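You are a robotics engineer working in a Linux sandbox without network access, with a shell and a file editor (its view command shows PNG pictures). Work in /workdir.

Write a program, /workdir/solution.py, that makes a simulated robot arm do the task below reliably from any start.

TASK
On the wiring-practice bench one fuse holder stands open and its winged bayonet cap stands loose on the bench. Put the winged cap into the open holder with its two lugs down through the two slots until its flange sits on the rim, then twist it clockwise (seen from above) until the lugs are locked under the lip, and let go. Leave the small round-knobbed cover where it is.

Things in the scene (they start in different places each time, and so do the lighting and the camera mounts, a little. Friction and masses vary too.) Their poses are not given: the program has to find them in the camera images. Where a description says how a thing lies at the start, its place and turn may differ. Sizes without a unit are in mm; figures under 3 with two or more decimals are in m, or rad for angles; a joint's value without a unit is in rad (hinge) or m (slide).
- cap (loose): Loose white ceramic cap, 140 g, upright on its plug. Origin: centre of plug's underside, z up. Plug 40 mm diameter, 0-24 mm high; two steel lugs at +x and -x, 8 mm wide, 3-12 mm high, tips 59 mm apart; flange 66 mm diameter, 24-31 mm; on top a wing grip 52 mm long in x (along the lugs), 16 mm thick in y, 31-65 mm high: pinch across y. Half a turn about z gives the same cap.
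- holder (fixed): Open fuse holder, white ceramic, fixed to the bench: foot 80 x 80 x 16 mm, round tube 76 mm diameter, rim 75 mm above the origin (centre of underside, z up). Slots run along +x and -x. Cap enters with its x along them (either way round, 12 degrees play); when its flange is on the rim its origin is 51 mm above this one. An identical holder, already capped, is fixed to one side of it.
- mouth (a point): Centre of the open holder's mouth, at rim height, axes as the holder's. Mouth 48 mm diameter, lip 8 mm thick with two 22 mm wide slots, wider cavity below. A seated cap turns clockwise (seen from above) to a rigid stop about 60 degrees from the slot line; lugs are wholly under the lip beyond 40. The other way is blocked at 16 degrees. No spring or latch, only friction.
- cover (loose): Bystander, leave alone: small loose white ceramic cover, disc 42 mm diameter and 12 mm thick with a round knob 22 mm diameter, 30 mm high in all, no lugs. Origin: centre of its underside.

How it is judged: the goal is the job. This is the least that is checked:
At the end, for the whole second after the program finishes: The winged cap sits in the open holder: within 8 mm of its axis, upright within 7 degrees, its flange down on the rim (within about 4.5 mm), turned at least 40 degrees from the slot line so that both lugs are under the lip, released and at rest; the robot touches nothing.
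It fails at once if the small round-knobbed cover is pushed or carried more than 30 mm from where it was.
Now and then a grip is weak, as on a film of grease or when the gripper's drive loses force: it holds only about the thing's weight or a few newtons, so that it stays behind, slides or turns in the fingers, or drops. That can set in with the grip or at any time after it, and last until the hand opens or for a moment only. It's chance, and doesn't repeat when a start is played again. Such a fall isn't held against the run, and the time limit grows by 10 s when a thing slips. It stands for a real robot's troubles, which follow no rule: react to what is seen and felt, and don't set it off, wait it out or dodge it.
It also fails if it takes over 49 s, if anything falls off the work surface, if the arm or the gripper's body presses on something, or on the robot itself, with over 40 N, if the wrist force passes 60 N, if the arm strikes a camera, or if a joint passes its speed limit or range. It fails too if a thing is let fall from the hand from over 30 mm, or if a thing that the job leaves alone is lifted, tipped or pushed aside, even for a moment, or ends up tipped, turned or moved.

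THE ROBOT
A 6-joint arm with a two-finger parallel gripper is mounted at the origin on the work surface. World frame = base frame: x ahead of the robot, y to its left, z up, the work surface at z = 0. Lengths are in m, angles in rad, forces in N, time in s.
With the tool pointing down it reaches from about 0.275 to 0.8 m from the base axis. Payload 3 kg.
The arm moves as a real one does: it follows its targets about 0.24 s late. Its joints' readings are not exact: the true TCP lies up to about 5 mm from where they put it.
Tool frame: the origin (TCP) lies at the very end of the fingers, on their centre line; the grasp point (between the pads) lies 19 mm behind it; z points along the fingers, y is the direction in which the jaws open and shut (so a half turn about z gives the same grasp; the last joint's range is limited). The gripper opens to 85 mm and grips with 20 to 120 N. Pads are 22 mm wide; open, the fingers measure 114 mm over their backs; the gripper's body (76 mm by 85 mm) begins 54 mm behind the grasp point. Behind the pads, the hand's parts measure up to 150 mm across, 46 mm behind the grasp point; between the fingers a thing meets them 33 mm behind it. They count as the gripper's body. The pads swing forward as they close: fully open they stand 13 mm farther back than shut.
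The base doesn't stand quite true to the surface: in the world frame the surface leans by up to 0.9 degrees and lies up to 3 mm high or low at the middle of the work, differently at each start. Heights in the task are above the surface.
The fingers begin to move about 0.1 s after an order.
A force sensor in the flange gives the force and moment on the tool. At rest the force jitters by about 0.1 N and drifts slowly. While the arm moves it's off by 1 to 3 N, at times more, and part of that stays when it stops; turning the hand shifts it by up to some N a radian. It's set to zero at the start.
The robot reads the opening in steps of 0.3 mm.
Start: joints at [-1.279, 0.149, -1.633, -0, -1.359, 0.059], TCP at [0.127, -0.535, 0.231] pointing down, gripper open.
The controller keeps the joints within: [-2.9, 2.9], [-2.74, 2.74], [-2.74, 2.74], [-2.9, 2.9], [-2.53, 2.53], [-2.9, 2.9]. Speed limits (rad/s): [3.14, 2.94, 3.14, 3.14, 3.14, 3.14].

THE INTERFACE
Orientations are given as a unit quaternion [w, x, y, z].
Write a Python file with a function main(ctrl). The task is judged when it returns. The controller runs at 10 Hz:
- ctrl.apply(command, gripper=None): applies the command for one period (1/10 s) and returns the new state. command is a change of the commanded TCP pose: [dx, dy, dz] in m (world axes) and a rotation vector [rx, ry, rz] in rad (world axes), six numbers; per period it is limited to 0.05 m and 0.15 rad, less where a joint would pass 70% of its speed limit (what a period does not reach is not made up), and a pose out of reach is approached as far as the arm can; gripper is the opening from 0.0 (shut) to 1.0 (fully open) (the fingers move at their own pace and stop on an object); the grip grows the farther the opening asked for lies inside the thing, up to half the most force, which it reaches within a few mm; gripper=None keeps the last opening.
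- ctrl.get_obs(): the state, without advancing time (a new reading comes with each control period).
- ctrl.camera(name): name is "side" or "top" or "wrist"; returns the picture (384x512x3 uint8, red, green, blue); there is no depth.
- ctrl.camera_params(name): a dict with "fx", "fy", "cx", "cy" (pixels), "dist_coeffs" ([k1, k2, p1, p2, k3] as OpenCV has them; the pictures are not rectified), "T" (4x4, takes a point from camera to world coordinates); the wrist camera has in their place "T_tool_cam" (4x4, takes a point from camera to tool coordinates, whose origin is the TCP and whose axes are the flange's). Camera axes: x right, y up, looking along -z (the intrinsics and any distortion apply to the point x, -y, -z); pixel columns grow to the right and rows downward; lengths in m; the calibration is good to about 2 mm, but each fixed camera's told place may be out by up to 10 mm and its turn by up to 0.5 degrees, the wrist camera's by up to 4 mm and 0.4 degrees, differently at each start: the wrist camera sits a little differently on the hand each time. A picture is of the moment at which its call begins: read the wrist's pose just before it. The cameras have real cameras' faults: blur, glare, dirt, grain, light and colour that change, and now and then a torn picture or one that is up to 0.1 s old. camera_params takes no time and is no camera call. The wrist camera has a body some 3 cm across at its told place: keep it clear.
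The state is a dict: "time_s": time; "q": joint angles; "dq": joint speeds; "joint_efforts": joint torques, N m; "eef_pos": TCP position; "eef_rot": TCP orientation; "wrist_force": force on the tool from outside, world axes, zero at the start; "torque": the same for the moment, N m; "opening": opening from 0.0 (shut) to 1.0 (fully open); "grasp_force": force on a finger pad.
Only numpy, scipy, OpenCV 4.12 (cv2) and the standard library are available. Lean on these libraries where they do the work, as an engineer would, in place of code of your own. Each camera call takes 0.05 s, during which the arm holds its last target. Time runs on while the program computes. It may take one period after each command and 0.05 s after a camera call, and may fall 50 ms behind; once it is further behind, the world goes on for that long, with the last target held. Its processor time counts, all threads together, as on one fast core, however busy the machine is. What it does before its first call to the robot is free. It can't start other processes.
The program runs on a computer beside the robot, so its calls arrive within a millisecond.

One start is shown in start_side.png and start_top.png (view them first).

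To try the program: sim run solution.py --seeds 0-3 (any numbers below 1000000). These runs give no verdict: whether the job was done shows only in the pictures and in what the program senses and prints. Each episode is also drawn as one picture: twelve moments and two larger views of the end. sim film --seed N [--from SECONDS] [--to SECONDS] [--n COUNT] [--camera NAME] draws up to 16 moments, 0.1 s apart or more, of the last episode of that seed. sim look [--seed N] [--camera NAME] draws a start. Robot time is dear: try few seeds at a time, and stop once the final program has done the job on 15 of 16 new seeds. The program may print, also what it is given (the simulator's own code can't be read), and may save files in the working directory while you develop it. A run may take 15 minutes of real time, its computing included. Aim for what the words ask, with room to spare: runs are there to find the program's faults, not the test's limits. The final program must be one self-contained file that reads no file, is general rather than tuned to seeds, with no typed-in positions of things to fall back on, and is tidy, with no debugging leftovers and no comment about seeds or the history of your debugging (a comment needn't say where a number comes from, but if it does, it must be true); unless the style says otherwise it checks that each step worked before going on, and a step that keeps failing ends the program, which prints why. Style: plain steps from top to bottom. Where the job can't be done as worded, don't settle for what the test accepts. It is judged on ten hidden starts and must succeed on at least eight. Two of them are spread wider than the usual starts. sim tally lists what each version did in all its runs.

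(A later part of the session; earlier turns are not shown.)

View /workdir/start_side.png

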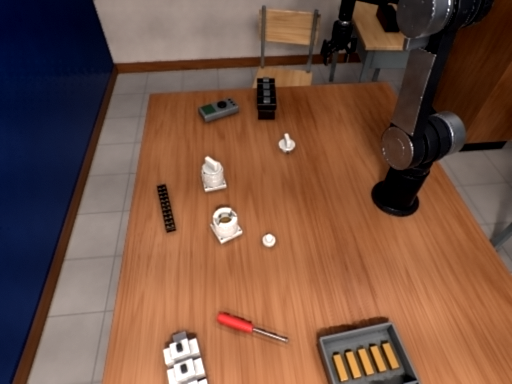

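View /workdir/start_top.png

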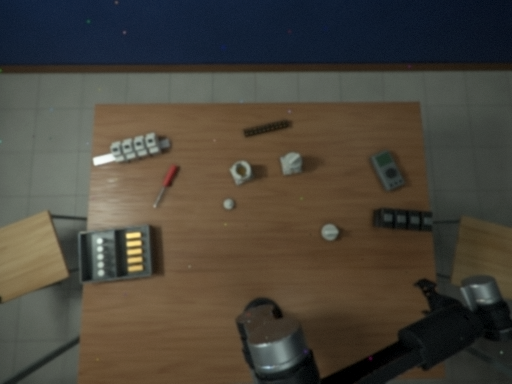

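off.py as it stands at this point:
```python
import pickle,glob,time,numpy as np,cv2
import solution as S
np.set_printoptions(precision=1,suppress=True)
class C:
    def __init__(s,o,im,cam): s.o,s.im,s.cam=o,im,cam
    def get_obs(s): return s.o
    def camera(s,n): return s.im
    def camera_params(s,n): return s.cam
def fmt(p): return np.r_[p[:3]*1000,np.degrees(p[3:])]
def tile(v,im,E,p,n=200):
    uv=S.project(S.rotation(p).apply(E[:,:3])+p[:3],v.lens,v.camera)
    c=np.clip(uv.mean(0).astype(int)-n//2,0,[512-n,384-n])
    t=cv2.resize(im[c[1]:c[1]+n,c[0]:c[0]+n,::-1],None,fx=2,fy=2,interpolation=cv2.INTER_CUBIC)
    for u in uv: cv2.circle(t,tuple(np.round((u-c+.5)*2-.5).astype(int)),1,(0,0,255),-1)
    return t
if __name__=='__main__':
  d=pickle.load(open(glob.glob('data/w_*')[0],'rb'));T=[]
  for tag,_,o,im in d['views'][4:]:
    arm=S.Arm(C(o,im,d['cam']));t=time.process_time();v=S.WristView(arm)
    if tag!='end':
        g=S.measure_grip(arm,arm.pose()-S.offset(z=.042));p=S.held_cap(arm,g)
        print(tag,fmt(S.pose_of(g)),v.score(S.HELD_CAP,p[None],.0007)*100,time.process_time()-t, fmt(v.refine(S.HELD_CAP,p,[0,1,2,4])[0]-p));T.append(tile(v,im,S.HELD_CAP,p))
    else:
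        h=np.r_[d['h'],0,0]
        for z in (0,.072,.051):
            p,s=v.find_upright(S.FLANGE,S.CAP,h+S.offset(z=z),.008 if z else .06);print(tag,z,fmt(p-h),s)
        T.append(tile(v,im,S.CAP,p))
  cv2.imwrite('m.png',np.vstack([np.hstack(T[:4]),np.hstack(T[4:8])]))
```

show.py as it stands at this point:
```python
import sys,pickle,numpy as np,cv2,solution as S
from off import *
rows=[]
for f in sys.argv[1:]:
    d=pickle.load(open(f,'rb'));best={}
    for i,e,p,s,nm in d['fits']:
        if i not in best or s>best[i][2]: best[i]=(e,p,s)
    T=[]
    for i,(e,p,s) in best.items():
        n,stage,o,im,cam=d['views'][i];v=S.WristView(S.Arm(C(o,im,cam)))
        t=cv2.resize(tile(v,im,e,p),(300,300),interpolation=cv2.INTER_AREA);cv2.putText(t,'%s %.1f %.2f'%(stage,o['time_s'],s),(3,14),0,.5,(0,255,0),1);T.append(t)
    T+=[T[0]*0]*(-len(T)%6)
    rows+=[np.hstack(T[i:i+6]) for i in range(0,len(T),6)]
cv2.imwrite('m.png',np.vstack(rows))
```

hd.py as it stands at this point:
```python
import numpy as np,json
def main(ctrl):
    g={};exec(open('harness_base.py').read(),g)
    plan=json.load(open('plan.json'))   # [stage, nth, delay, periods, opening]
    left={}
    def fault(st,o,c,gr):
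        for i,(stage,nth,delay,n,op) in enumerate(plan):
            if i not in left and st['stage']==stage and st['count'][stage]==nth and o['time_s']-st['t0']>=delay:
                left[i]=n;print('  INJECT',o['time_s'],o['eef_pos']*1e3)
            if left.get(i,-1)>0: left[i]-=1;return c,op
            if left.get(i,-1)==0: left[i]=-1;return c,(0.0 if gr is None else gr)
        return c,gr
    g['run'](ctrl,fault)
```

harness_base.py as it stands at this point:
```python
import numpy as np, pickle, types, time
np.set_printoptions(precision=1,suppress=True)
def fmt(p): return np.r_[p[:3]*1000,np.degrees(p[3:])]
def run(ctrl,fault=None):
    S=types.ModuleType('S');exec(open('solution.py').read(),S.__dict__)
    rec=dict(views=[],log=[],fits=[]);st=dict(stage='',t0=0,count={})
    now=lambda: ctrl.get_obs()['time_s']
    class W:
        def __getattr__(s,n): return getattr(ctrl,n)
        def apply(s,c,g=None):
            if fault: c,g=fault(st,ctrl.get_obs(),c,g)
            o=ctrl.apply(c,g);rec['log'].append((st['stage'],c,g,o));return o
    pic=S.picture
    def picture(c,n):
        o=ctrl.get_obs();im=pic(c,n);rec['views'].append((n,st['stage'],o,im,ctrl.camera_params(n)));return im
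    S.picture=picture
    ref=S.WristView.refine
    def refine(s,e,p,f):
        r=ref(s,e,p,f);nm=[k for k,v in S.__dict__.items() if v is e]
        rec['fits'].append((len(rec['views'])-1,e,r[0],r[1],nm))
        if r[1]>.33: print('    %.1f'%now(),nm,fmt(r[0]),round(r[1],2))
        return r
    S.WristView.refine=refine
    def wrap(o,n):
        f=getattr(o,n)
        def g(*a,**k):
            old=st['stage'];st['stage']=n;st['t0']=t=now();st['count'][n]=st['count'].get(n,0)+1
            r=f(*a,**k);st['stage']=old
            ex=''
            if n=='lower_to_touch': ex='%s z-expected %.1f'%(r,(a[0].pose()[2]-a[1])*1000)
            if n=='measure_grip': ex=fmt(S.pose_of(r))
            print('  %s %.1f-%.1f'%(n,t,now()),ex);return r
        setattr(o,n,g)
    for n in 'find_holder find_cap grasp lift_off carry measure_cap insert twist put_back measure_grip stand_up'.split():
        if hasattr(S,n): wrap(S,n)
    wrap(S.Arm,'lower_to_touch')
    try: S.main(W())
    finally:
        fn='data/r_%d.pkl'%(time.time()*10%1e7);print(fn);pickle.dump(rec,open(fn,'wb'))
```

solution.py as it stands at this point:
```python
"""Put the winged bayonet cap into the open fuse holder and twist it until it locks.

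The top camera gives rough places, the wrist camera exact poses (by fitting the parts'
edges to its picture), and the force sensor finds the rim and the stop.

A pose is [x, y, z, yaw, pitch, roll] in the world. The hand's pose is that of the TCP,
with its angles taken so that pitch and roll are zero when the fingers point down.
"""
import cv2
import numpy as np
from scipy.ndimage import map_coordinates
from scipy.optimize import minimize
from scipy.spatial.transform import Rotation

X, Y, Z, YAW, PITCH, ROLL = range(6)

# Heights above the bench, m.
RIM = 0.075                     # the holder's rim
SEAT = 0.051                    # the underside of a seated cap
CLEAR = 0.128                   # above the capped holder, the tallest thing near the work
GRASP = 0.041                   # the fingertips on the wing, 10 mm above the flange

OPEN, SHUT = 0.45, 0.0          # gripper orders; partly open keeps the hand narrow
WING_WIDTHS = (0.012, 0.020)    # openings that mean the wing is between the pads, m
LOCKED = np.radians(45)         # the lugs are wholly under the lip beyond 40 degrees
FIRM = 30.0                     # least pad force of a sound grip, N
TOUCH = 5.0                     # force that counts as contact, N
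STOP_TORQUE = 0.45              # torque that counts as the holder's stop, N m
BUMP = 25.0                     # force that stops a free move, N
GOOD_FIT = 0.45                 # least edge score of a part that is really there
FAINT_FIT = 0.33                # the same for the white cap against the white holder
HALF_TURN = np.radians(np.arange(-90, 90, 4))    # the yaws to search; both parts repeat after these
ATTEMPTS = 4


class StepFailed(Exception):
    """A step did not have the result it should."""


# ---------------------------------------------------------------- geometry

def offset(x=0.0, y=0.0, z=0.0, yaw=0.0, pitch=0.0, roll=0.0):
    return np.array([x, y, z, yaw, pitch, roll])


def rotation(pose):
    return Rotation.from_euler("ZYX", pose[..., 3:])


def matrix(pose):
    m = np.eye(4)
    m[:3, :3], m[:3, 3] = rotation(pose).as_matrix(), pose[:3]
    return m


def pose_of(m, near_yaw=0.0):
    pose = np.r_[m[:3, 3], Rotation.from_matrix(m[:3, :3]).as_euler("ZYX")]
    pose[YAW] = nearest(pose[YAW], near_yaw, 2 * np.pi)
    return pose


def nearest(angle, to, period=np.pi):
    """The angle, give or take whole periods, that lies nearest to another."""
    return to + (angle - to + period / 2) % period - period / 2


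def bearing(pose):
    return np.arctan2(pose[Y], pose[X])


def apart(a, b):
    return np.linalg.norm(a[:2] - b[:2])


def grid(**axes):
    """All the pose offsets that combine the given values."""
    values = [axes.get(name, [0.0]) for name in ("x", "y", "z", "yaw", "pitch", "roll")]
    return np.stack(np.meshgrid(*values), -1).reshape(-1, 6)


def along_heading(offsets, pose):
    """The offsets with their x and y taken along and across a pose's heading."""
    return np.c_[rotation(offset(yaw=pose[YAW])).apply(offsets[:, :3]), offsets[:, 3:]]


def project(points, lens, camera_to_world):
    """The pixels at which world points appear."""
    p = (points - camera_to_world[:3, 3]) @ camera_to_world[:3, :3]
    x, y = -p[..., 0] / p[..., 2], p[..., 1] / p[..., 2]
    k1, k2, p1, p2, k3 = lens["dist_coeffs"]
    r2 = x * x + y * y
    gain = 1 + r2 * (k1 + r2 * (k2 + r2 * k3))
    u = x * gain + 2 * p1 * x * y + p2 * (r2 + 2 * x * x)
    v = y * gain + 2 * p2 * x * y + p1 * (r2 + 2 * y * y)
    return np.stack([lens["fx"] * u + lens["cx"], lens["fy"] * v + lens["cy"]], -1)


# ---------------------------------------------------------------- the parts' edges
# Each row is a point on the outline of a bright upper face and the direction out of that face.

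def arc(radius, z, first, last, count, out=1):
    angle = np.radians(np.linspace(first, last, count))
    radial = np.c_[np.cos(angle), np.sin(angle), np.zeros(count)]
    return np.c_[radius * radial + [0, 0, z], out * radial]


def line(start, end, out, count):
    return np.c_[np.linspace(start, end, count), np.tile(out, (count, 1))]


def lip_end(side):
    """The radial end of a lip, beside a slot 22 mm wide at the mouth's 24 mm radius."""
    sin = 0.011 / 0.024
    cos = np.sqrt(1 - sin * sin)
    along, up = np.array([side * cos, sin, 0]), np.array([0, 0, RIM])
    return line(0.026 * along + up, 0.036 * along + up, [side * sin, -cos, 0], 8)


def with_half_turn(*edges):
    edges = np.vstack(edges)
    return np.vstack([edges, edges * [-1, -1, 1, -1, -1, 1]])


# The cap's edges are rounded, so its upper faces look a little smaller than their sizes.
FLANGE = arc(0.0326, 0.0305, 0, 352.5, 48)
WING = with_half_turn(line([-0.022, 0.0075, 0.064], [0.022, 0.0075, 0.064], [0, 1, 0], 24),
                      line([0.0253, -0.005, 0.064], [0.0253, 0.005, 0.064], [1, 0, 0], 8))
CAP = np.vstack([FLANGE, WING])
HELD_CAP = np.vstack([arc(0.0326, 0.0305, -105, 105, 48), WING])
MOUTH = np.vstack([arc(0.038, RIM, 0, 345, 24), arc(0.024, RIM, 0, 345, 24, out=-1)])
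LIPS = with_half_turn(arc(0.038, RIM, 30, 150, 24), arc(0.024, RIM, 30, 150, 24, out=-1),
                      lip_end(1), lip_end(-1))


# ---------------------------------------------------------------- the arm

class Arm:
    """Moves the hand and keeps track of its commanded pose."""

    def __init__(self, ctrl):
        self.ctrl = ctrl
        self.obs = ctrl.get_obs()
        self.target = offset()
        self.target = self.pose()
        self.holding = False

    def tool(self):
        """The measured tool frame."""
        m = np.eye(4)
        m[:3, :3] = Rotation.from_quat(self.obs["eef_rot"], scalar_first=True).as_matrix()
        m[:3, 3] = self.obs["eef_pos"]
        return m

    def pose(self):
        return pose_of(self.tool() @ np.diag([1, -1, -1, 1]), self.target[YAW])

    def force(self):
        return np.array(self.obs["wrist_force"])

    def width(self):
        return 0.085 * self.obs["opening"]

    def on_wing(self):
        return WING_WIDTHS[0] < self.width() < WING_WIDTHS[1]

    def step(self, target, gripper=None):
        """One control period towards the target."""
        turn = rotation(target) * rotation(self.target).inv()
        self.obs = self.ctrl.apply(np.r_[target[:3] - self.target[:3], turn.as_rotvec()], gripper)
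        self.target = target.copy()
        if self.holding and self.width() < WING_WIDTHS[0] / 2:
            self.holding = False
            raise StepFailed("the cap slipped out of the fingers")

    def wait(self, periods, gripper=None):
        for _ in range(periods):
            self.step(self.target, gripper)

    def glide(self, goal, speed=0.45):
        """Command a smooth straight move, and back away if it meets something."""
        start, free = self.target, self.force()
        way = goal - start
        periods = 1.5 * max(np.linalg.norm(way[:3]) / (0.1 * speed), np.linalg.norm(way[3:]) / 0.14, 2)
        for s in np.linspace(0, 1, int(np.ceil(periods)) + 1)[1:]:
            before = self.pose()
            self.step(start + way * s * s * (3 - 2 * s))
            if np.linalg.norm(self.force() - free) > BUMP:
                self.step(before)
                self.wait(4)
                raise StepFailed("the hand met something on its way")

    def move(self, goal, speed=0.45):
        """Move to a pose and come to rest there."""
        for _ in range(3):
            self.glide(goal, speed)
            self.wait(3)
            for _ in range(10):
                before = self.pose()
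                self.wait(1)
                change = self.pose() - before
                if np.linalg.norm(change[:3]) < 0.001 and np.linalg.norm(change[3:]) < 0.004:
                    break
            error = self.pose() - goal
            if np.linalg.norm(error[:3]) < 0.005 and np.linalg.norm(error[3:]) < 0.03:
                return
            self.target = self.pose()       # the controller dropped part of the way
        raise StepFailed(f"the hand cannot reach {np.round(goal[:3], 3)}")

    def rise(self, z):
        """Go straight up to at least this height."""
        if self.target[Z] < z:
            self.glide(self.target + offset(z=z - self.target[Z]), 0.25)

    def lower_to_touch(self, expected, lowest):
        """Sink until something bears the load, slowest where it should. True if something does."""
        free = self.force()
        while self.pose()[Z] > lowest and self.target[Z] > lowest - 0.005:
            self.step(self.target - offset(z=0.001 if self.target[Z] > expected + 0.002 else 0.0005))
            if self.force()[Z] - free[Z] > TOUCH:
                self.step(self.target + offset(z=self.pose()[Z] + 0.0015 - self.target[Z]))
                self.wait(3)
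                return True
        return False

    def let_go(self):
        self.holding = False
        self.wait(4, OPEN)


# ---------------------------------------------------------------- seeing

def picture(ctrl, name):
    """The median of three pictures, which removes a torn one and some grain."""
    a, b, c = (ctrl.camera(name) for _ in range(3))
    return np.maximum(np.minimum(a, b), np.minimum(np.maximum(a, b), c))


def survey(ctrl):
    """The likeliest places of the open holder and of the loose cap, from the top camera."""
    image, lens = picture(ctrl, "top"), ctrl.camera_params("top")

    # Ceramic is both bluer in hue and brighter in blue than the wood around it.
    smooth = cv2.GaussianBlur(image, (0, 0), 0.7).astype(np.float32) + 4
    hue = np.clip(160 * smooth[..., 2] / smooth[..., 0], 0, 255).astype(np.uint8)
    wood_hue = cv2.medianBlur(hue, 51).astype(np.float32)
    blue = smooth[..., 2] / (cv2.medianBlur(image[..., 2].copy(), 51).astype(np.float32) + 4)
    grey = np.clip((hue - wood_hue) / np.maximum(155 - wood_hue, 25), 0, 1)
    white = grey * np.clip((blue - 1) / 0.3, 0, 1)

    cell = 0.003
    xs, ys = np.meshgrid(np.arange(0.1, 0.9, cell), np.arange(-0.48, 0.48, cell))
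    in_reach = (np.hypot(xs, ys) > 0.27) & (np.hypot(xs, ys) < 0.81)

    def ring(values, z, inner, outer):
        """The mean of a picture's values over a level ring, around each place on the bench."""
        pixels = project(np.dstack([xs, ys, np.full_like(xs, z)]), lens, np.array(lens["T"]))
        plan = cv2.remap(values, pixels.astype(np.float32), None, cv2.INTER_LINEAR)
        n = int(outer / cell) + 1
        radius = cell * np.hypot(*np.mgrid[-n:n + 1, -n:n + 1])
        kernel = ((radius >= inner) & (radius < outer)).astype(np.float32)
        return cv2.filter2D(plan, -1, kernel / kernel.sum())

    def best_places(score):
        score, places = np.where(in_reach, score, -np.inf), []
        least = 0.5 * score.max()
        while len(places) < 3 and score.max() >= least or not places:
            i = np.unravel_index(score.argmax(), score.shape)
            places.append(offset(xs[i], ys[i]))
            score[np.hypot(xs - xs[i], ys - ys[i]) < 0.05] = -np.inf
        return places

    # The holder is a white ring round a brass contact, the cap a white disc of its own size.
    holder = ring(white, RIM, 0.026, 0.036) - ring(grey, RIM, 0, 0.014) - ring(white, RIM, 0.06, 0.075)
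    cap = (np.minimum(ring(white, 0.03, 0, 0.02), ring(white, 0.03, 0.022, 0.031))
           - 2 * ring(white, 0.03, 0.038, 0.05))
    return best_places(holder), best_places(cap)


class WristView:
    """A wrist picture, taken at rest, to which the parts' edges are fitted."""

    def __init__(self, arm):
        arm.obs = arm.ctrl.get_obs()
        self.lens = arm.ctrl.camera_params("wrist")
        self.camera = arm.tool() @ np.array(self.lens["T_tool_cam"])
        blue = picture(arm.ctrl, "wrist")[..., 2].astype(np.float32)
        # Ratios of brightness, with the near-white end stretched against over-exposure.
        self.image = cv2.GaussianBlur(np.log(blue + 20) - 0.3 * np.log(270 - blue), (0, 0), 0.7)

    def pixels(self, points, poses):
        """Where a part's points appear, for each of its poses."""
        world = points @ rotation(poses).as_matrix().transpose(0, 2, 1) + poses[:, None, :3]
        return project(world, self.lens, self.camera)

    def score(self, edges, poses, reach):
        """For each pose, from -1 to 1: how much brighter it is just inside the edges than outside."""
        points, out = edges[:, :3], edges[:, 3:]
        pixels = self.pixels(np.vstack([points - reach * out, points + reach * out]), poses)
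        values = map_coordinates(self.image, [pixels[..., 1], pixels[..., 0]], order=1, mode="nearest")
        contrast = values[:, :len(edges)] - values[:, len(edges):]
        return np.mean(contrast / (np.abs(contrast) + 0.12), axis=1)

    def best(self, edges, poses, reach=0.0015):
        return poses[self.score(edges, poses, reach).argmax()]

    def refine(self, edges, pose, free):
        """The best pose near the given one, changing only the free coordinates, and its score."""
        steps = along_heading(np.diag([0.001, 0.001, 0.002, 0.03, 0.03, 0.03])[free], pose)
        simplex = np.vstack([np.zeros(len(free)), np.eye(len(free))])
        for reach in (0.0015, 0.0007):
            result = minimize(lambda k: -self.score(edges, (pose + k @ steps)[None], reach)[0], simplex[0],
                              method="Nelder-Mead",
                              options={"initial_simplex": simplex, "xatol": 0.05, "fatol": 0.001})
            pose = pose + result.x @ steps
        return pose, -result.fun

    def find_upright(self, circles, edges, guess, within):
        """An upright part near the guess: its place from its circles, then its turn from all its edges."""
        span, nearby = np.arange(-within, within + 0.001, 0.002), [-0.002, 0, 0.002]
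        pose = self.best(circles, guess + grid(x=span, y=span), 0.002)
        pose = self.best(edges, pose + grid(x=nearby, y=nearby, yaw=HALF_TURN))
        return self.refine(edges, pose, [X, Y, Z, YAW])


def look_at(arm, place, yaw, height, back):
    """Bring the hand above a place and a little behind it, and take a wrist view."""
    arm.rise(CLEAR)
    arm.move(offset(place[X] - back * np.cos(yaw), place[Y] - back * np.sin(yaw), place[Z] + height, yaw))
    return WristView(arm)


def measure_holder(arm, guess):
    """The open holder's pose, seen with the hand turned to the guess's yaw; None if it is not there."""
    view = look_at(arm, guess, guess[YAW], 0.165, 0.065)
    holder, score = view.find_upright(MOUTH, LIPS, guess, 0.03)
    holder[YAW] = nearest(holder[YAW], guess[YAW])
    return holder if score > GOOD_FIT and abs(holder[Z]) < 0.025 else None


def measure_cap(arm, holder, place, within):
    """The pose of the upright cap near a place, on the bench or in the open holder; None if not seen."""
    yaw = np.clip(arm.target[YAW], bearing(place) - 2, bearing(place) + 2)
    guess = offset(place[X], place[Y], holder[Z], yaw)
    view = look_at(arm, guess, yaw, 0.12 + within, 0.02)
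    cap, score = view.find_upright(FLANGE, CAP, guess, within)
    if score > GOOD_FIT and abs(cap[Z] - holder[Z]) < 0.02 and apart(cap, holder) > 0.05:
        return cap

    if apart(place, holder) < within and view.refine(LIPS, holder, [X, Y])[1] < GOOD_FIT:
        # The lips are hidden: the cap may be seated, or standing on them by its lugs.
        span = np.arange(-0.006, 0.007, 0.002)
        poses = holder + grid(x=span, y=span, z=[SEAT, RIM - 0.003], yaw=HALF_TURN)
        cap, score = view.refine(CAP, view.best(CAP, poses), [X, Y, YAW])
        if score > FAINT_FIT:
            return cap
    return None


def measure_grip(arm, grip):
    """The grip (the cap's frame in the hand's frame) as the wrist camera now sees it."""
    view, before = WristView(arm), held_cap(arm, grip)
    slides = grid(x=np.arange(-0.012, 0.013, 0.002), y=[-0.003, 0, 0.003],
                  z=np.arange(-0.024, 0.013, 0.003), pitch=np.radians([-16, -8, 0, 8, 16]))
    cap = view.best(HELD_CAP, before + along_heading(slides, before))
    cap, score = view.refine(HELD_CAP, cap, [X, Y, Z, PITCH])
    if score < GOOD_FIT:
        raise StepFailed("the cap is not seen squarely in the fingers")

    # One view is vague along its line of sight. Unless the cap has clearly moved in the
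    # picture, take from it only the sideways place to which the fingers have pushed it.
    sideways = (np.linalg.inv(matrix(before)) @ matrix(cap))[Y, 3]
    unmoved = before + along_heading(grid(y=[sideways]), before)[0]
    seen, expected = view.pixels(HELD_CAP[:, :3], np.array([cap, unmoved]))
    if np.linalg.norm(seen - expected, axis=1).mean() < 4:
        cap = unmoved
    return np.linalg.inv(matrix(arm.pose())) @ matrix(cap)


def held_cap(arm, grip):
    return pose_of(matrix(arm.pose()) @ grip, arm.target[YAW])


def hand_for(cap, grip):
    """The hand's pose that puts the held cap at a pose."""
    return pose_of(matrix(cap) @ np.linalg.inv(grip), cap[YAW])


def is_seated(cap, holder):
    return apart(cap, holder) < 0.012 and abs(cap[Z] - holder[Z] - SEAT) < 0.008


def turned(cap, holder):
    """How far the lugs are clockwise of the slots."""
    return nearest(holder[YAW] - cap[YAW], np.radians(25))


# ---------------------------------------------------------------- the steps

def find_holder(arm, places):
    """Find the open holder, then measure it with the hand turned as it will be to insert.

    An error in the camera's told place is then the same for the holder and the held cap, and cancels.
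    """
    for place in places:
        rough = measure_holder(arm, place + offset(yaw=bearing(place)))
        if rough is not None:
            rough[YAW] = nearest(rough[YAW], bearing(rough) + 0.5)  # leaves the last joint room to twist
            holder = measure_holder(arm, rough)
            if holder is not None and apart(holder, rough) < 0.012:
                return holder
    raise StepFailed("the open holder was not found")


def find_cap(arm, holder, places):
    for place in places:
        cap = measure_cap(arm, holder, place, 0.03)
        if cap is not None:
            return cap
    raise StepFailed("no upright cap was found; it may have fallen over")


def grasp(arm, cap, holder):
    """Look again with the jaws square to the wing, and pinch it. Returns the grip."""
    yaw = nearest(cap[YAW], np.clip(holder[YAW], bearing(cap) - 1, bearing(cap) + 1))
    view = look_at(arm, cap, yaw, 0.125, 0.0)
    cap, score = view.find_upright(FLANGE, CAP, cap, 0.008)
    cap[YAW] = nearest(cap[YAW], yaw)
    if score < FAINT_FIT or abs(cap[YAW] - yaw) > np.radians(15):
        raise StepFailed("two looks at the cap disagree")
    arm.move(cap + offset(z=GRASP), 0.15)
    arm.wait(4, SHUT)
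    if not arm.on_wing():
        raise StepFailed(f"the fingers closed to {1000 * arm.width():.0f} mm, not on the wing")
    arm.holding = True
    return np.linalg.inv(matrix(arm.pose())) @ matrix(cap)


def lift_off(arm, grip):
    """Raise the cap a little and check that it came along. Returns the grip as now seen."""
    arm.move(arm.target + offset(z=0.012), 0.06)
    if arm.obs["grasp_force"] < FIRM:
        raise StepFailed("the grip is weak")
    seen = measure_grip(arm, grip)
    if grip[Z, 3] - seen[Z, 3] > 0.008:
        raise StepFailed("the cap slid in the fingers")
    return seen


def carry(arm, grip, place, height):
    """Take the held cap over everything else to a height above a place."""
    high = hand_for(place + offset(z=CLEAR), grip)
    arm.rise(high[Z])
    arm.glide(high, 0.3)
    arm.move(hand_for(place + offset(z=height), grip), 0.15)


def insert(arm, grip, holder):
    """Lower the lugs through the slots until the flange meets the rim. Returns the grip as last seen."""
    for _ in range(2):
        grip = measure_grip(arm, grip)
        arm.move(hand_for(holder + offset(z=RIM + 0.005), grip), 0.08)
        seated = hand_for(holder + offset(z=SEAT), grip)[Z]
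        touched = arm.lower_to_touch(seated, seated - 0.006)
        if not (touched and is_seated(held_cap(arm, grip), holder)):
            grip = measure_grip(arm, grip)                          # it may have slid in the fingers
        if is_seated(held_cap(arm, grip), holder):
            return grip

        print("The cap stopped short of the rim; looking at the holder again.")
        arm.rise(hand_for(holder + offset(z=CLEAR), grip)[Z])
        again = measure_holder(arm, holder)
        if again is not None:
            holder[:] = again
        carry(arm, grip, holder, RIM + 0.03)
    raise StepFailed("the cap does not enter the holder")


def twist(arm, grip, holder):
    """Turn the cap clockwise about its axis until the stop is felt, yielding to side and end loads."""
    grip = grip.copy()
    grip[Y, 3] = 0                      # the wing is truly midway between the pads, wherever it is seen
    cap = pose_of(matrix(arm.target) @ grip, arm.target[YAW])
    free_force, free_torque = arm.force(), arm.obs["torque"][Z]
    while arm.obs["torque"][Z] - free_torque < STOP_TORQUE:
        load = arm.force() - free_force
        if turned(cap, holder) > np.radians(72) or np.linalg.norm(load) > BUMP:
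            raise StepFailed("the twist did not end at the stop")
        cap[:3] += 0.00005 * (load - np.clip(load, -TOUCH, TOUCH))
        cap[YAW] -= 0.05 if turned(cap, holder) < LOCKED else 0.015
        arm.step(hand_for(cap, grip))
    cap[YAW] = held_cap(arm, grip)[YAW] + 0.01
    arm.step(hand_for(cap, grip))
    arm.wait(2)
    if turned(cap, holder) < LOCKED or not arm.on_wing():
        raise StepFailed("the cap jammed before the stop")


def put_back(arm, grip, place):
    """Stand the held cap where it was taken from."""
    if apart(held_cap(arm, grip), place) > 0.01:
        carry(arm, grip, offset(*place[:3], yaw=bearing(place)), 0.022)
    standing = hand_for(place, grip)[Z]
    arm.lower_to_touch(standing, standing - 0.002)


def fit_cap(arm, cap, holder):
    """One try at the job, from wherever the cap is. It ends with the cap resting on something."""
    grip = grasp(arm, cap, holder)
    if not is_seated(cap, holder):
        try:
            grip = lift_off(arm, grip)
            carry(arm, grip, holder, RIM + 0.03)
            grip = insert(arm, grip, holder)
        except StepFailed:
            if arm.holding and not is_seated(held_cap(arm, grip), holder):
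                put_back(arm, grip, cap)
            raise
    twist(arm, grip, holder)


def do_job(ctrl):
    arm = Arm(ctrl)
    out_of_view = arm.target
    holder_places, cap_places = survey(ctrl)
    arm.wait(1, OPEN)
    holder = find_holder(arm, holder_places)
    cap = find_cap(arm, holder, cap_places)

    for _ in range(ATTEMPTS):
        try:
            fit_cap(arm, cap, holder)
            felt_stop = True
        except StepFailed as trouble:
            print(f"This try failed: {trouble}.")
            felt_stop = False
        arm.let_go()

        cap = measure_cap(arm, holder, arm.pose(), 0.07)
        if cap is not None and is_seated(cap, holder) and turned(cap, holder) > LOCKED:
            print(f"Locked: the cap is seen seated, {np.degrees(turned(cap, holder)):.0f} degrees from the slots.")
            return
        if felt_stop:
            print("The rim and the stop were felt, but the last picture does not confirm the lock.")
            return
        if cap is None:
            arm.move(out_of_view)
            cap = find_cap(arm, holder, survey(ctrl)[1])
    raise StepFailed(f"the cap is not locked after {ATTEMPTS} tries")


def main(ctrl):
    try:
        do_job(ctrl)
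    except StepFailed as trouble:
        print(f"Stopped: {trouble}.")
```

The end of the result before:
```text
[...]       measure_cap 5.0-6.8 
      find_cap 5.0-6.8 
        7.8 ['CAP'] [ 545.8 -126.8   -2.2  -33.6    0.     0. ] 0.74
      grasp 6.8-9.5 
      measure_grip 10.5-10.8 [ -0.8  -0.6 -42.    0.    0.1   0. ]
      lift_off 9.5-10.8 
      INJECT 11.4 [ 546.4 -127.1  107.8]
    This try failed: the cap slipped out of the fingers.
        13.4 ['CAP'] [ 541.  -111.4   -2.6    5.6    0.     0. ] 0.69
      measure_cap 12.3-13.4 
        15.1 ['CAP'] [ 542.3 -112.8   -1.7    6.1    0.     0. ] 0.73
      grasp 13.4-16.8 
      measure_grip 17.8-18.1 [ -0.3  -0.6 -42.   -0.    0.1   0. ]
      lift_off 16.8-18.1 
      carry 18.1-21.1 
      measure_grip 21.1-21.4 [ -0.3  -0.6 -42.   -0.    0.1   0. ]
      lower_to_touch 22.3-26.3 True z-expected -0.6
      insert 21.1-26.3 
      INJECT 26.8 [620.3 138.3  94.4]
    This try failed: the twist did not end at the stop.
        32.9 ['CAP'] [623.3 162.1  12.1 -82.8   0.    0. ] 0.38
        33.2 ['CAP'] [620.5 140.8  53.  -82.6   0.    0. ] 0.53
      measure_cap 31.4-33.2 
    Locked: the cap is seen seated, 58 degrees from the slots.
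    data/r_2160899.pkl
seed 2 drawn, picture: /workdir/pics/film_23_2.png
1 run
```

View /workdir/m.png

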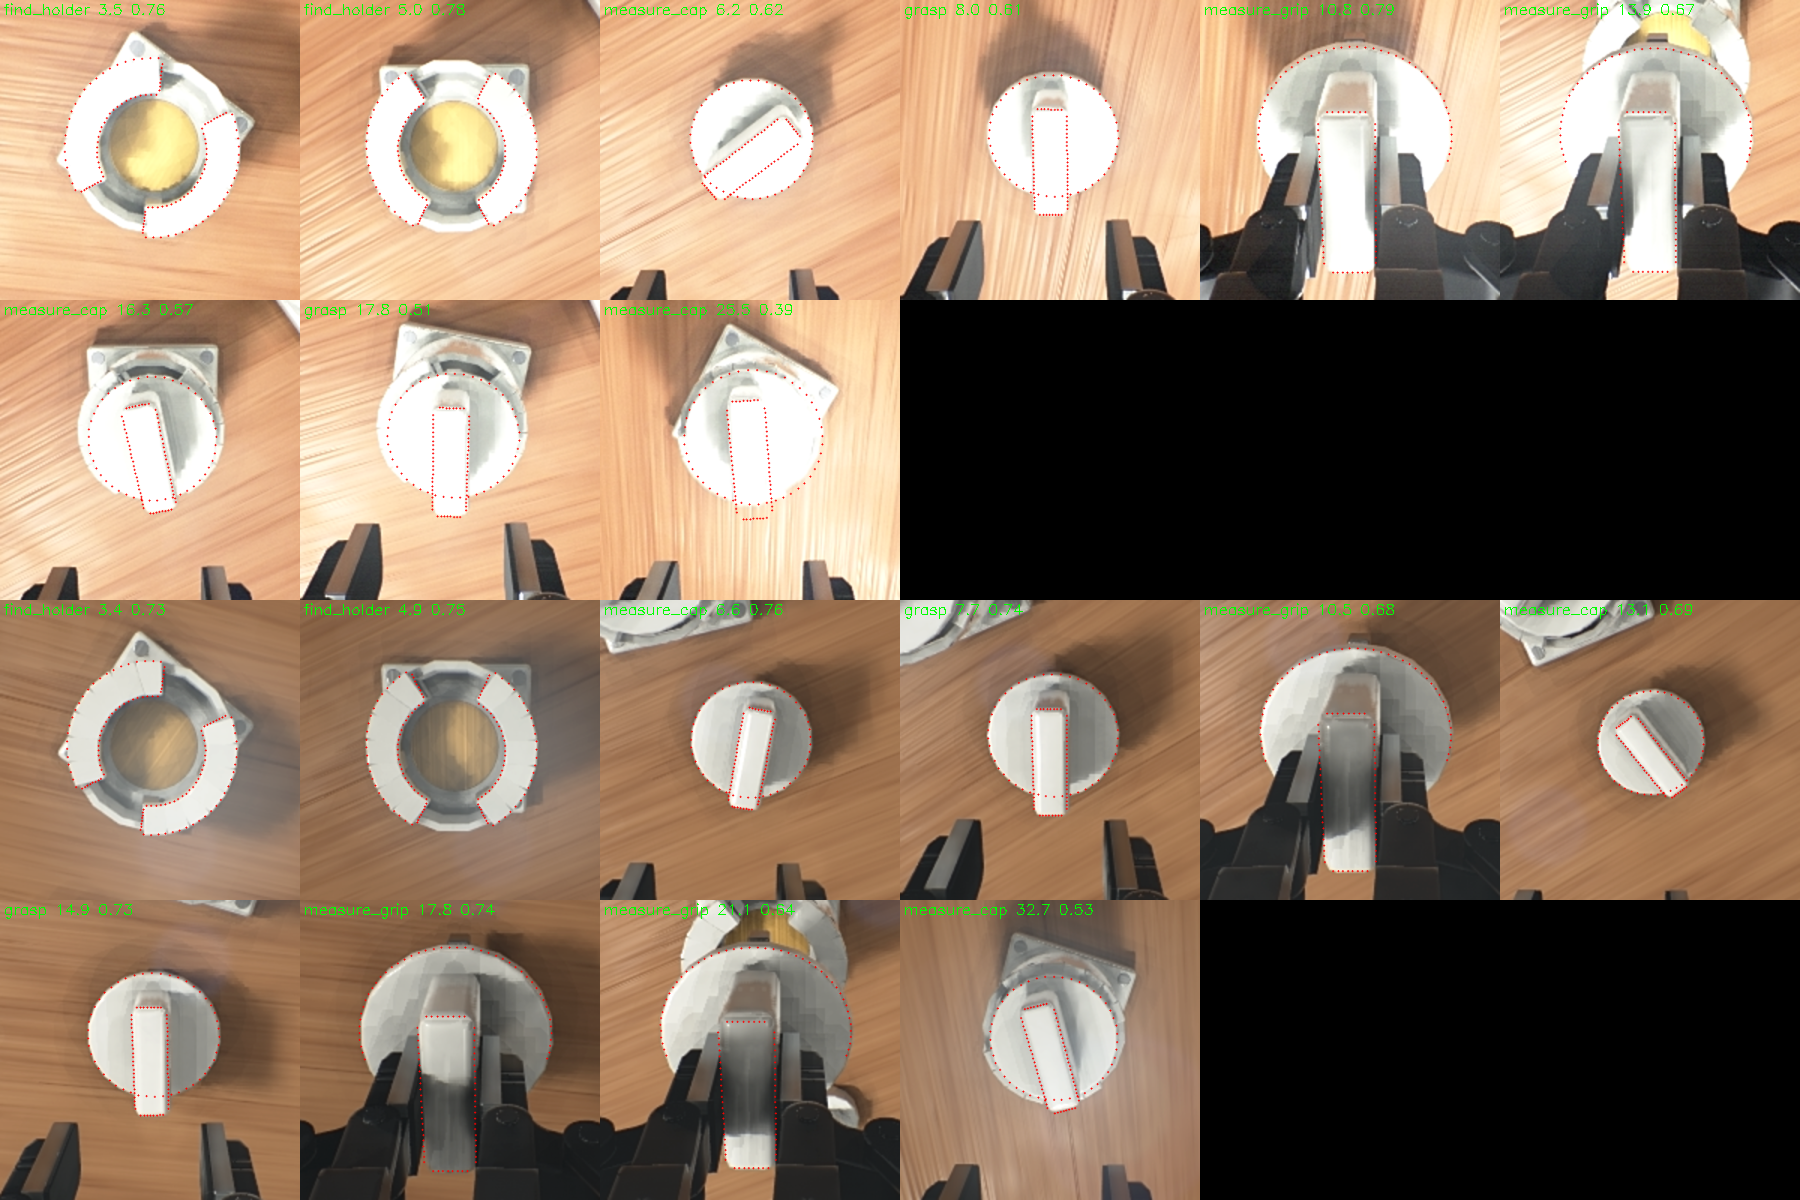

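```bash
cd /workdir; python3 - <<'E'
s=open('solution.py').read()
def rep(a,b):
    global s
    assert s.count(a)==1,a
    s=s.replace(a,b)
a=s.index("    if apart(place, holder) < within and");b=s.index("def measure_grip")
s=s[:a]+'''    if apart(place, holder) > within or view.refine(MOUTH, holder, [X, Y])[1] > GOOD_FIT:
        return None

    # The mouth is covered: the cap may be seated, or standing on the lips by its lugs.
    span = np.arange(-0.006, 0.007, 0.002)
    (seated, seated_score), (perched, perched_score) = (
        view.refine(CAP, view.best(CAP, holder + grid(x=span, y=span, z=[z], yaw=HALF_TURN)), [X, Y, YAW])
        for z in (SEAT, RIM - 0.003))
    if perched_score > max(seated_score, GOOD_FIT):
        return perched
    return seated if seated_score > FAINT_FIT else None


'''+s[b:]
rep("MOUTH = np.vstack([arc(0.038, RIM, 0, 345, 24), arc(0.024, RIM, 0, 345, 24, out=-1)])",
"MOUTH = arc(0.024, RIM, 0, 345, 24, out=-1)\nRIM_CIRCLES = np.vstack([arc(0.038, RIM, 0, 345, 24), MOUTH])")
rep("view.find_upright(MOUTH, LIPS","view.find_upright(RIM_CIRCLES, LIPS")
open('solution.py','w').write(s)
E
cat > ee.py <<'E'
import pickle,glob,numpy as np,solution as S
from off import *
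for f in sorted(glob.glob('data/r_*')):
    d=pickle.load(open(f,'rb'))
    H=[p for i,e,p,s,nm in d['fits'] if nm==['LIPS'] and s>.5][1];out=[]
    for n,stage,o,im,cam in d['views']:
        arm=S.Arm(C(o,im,cam))
        if n=='wrist' and stage in('find_cap','measure_cap','find_holder') and S.apart(arm.pose(),H)<.07:
            v=S.WristView(arm);span=np.arange(-0.006, 0.007, 0.002)
            r=[v.refine(S.CAP, v.best(S.CAP, H + S.grid(x=span, y=span, z=[z], yaw=S.HALF_TURN)), [0,1,3]) for z in (.051,.072)]
            m=v.refine(S.MOUTH,H,[0,1])[1]
            out.append('empty %.2f'%m if stage=='find_holder' else 'mouth %.2f seat %.2f a%.0f perch %.2f'%(m,r[0][1],np.degrees(S.turned(r[0][0],H)),r[1][1]))
    print(f,' | '.join(out))
E
python3 ee.py
```

```text
data/r_2152223.pkl empty 0.60 | empty 0.62 | mouth 0.22 seat 0.44 a57 perch 0.32
data/r_2152493.pkl empty 0.57 | empty 0.57 | mouth 0.22 seat 0.54 a59 perch 0.34
data/r_2152810.pkl empty 0.51 | empty 0.57 | mouth 0.14 seat 0.58 a62 perch 0.41
data/r_2153094.pkl empty 0.60 | mouth 0.24 seat 0.53 a58 perch 0.35
data/r_2154811.pkl empty 0.60 | mouth 0.63 seat 0.28 a46 perch 0.34 | mouth 0.71 seat 0.26 a-35 perch 0.22
data/r_2155260.pkl empty 0.63
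data/r_2155635.pkl empty 0.63
data/r_2157231.pkl empty 0.60 | mouth 0.20 seat 0.62 a49 perch 0.44
data/r_2157245.pkl empty 0.63 | mouth 0.30 seat 0.64 a53 perch 0.43
data/r_2157254.pkl empty 0.61 | mouth 0.30 seat 0.56 a55 perch 0.36
data/r_2157372.pkl empty 0.53 | empty 0.56 | mouth 0.11 seat 0.53 a58 perch 0.31
data/r_2157520.pkl empty 0.61 | mouth 0.23 seat 0.70 a58 perch 0.45
data/r_2157546.pkl empty 0.62 | empty 0.52 | mouth 0.34 seat 0.70 a52 perch 0.42
data/r_2157649.pkl empty 0.62 | mouth 0.30 seat 0.56 a61 perch 0.35
data/r_2157662.pkl empty 0.59 | mouth 0.27 seat 0.51 a60 perch 0.40
data/r_2160479.pkl empty 0.62 | empty 0.63 | mouth 0.23 seat 0.57 a-11 perch 0.39 | mouth 0.13 seat 0.35 a55 perch 0.39
data/r_2160899.pkl empty 0.57 | empty 0.55 | mouth 0.18 seat 0.53 a58 perch 0.34
```

```bash
cd /workdir; cat > hb.py <<'E'
import numpy as np,json
def main(ctrl):
    g={};exec(open('harness_base.py').read(),g)
    n=json.load(open('plan.json'));done={}
    def fault(st,o,c,gr):
        k=st['count'].get('lower_to_touch',0);c=np.array(c)
        if st['stage']=='lower_to_touch' and k<=n and k not in done: done[k]=1;c[1]+=.007;print('  INJECT shift')
        elif done.get(k)==1 and c[2]>0 and st['stage']=='insert' and o['time_s']-st['t0']>.5: done[k]=2;c[1]-=.007
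        return c,gr
    g['run'](ctrl,fault)
E
echo 1 > plan.json; sim run hb.py --seeds 12 | grep -v "HELD\|LIPS"
echo 2 > plan.json; sim run hb.py --seeds 14 | grep -v "HELD\|LIPS"
echo '[["carry",1,0.3,125,0.186]]' > plan.json; sim run hd.py --seeds 18 | grep -v "LIPS"; python3 show.py $(ls -tr data/r_*|tail -3)
```

View /workdir/m.png

```text
seed 12: ran (31.85 s, 0.6 s of it while the program computed)
  peaks (forces smoothed over 0.04 s; joint_speed as a share of its limit): {'wrist_N': 11.18, 'joint_speed': 0.42}
  printed:
      find_holder 0.3-3.9 
        5.6 ['CAP'] [516.  163.8   2.7  47.6   0.    0. ] 0.75
      measure_cap 3.9-5.6 
      find_cap 3.9-5.6 
        7.6 ['CAP'] [515.9 166.6   3.3  46.7   0.    0. ] 0.75
      grasp 5.6-9.3 
      measure_grip 10.3-10.6 [ -0.1   0.1 -42.   -0.    0.1   0. ]
      lift_off 9.3-10.6 
      carry 10.6-13.6 
      measure_grip 13.6-13.8 [ -0.1   0.2 -42.   -0.    0.1   0. ]
      INJECT shift
      lower_to_touch 14.7-16.4 True z-expected 18.6
      measure_grip 16.4-16.6 [ -0.1   0.1 -42.   -0.    0.1   0. ]
    The cap stopped short of the rim; looking at the holder again.
      carry 18.1-19.6 
      measure_grip 19.6-19.8 [ -0.1   0.2 -42.   -0.    0.1   0. ]
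      lower_to_touch 20.7-24.7 True z-expected -0.6
      insert 13.6-24.7 
      twist 24.7-28.6 
        30.5 ['CAP'] [ 533.6 -108.6   57.2  -78.4    0.     0. ] 0.63
        30.5 ['CAP'] [ 532.4 -111.8   78.2   17.4    0.     0. ] 0.34
      measure_cap 29.0-30.5 
    Locked: the cap is seen seated, 60 degrees from the slots.
    data/r_2162280.pkl
seed 12 drawn, picture: /workdir/pics/film_24_12.png
1 run
seed 14: stopped at 49.00 s: out of time (49.0 s, 1.17 s of it while the program computed)
  peaks (forces smoothed over 0.04 s; joint_speed as a share of its limit): {'wrist_N': 16.0, 'joint_speed': 0.33}
  printed:
      find_holder 0.4-4.8 
        6.7 ['CAP'] [563.8 231.8   1.7   7.4   0.    0. ] 0.74
      measure_cap 4.8-6.7 
      find_cap 4.8-6.7 
        7.8 ['CAP'] [563.6 231.6   1.2   5.9   0.    0. ] 0.79
      grasp 6.7-9.5 
      measure_grip 10.5-10.8 [ -0.3  -1.4 -42.   -0.    0.1  -0. ]
      lift_off 9.5-10.8 
      carry 10.8-14.0 
      measure_grip 14.0-14.3 [ -0.3  -1.1 -42.   -0.    0.1  -0. ]
      INJECT shift
      lower_to_touch 15.2-16.8 True z-expected 20.1
      measure_grip 16.8-17.0 [ -0.3  -1.1 -42.   -0.    0.1  -0. ]
    The cap stopped short of the rim; looking at the holder again.
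      carry 18.6-20.1 
      measure_grip 20.1-20.3 [ -0.3  -1.1 -42.   -0.    0.1  -0. ]
      INJECT shift
      lower_to_touch 21.2-22.8 True z-expected 19.6
      measure_grip 22.8-23.0 [ -0.3  -1.1 -42.   -0.    0.1  -0. ]
    The cap stopped short of the rim; looking at the holder again.
      carry 24.6-26.1 
      carry 26.1-29.4 
      lower_to_touch 29.4-32.8 True z-expected -0.4
      put_back 26.1-32.8 
    This try failed: the cap does not enter the holder.
        34.8 ['CAP'] [564.  231.4   1.3  22.8   0.    0. ] 0.77
      measure_cap 33.1-34.8 
        36.1 ['CAP'] [564.  231.8   1.1  22.6   0.    0. ] 0.78
      grasp 34.8-37.8 
      measure_grip 38.8-39.1 [  3.1  -0.7 -59.6   0.1  -9.2  -0.1]
      lower_to_touch 39.1-41.2 True z-expected -0.3
      put_back 39.1-41.2 
    This try failed: the cap slid in the fingers.
        43.2 ['CAP'] [564.7 229.7   2.1  22.4   0.    0. ] 0.77
      measure_cap 41.6-43.2 
        44.4 ['CAP'] [564.6 230.1   0.8  22.9   0.    0. ] 0.78
      grasp 43.2-46.1 
      measure_grip 47.1-47.4 [ -0.4  -1.2 -42.    0.    0.1   0. ]
      lift_off 46.1-47.4 
    data/r_2162907.pkl
seed 14 drawn, picture: /workdir/pics/film_25_14.png
1 run
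seed 18: ran (6.77 s, 0.27 s of it while the program computed)
  peaks (forces smoothed over 0.04 s; joint_speed as a share of its limit): {'wrist_N': 1.56, 'joint_speed': 0.29}
  printed:
      find_holder 0.4-4.1 
        5.5 ['CAP'] [446.6 -18.5   3.4   1.8   0.    0. ] 0.45
      measure_cap 4.1-5.5 
    Stopped: no upright cap was found; it may have fallen over.
    data/r_2163032.pkl
seed 18 drawn, picture: /workdir/pics/film_26_18.png
1 run
```

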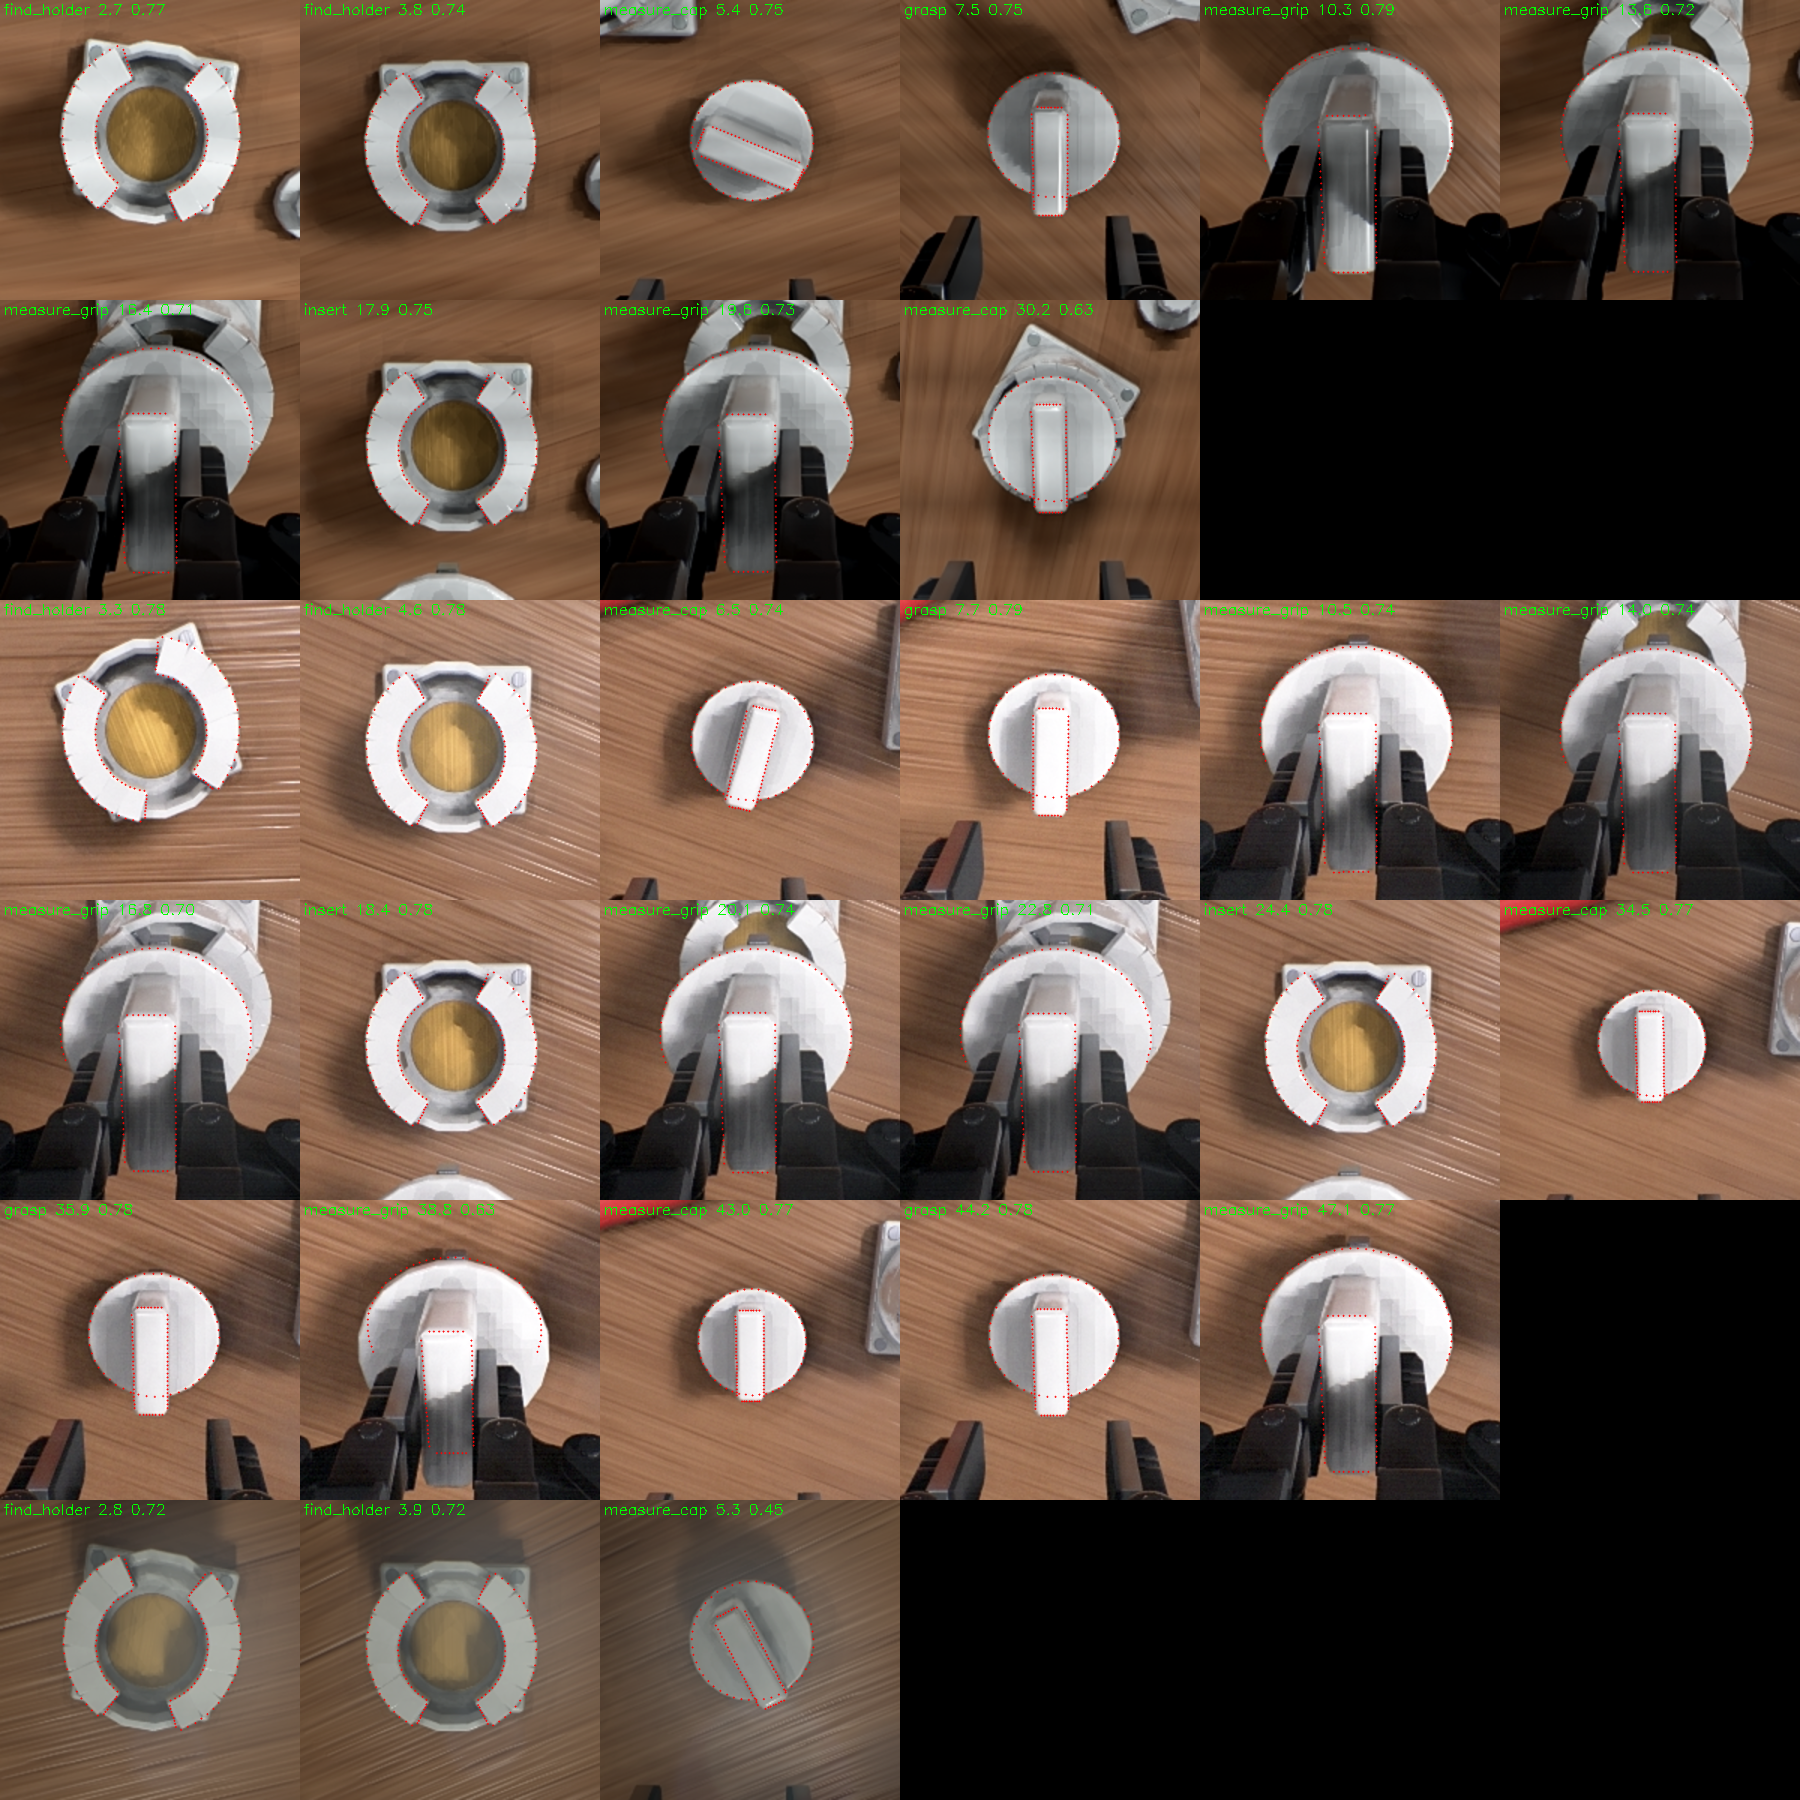

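```bash
cd /workdir; cat > ec.py <<'E'
import pickle,glob,numpy as np,cv2,solution as S
from off import *
from scipy.ndimage import map_coordinates
np.set_printoptions(precision=2,linewidth=170)
rng=np.random.default_rng(0)
def sc(v,E,p,c,reach=.0007):
    px=v.pixels(np.vstack([E[:,:3]-reach*E[:,3:],E[:,:3]+reach*E[:,3:]]),p[None])[0]
    x=map_coordinates(v.image,[px[:,1],px[:,0]],order=1,mode='nearest');d=x[:len(E)]-x[len(E):]
    return np.mean(d/(abs(d)+c))
def feats(v,p): return [sc(v,E,p,c) for c in(.12,.05,.025) for E in(S.CAP,S.FLANGE)]
true=[];haze=[];false=[];wood=[]
for f in sorted(glob.glob('data/r_*')):
    d=pickle.load(open(f,'rb'));seen=set()
    for i,e,p,s,nm in d['fits']:
        if i in seen or nm!=['CAP']: continue
        seen.add(i);n,stage,o,im,cam=d['views'][i]
        if p[2]>.03: continue
        v=S.WristView(S.Arm(C(o,im,cam)));g=p*[1,1,0,0,0,0]
        q,s2=v.find_upright(S.FLANGE,S.CAP,g,.02)
        if s>.43:
            true.append(feats(v,q))
            hz=np.clip(im*.45+.55*im.mean()*1.15+rng.normal(0,1,im.shape),0,255).astype(np.uint8)
            v2=S.WristView(S.Arm(C(o,hz,cam)));q2,_=v2.find_upright(S.FLANGE,S.CAP,g+S.offset(.01,-.01),.03)
            haze.append(feats(v2,q2)+[S.apart(q,q2)*1e3,abs(np.degrees(S.nearest(q2[3]-q[3],0)))])
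            if stage!='grasp':
              for y in(-.09,.09):
                q3,_=v.find_upright(S.FLANGE,S.CAP,g+S.along_heading(S.grid(y=[y],x=[.02]),S.Arm(C(o,im,cam)).pose())[0],.04);wood.append(feats(v,q3))
        else: false.append(feats(v,q))
for n,a in(('true',true),('haze',haze)): a=np.array(a);print(n,len(a),'min',a.min(0),'\n 10%',np.percentile(a,10,0),'max',a.max(0))
for n,a in(('false',false),('wood',wood)): a=np.array(a);print(n,len(a),'max',a.max(0),'90%',np.percentile(a,90,0))
E
python3 ec.py
```

```text
true 53 min [0.5  0.63 0.67 0.77 0.74 0.84] 
 10% [0.63 0.74 0.76 0.83 0.82 0.88] max [0.79 0.86 0.88 0.94 0.93 0.97]
haze 53 min [0.37 0.5  0.55 0.68 0.65 0.78 0.02 0.01] 
 10% [0.46 0.59 0.62 0.74 0.71 0.83 0.04 0.03] max [0.62 0.74 0.78 0.87 0.86 0.93 1.46 6.25]
false 31 max [0.4  0.6  0.51 0.72 0.59 0.77] 90% [0.37 0.38 0.49 0.5  0.54 0.58]
wood 54 max [0.33 0.29 0.44 0.4  0.52 0.48] 90% [0.29 0.2  0.4  0.31 0.49 0.4 ]
```

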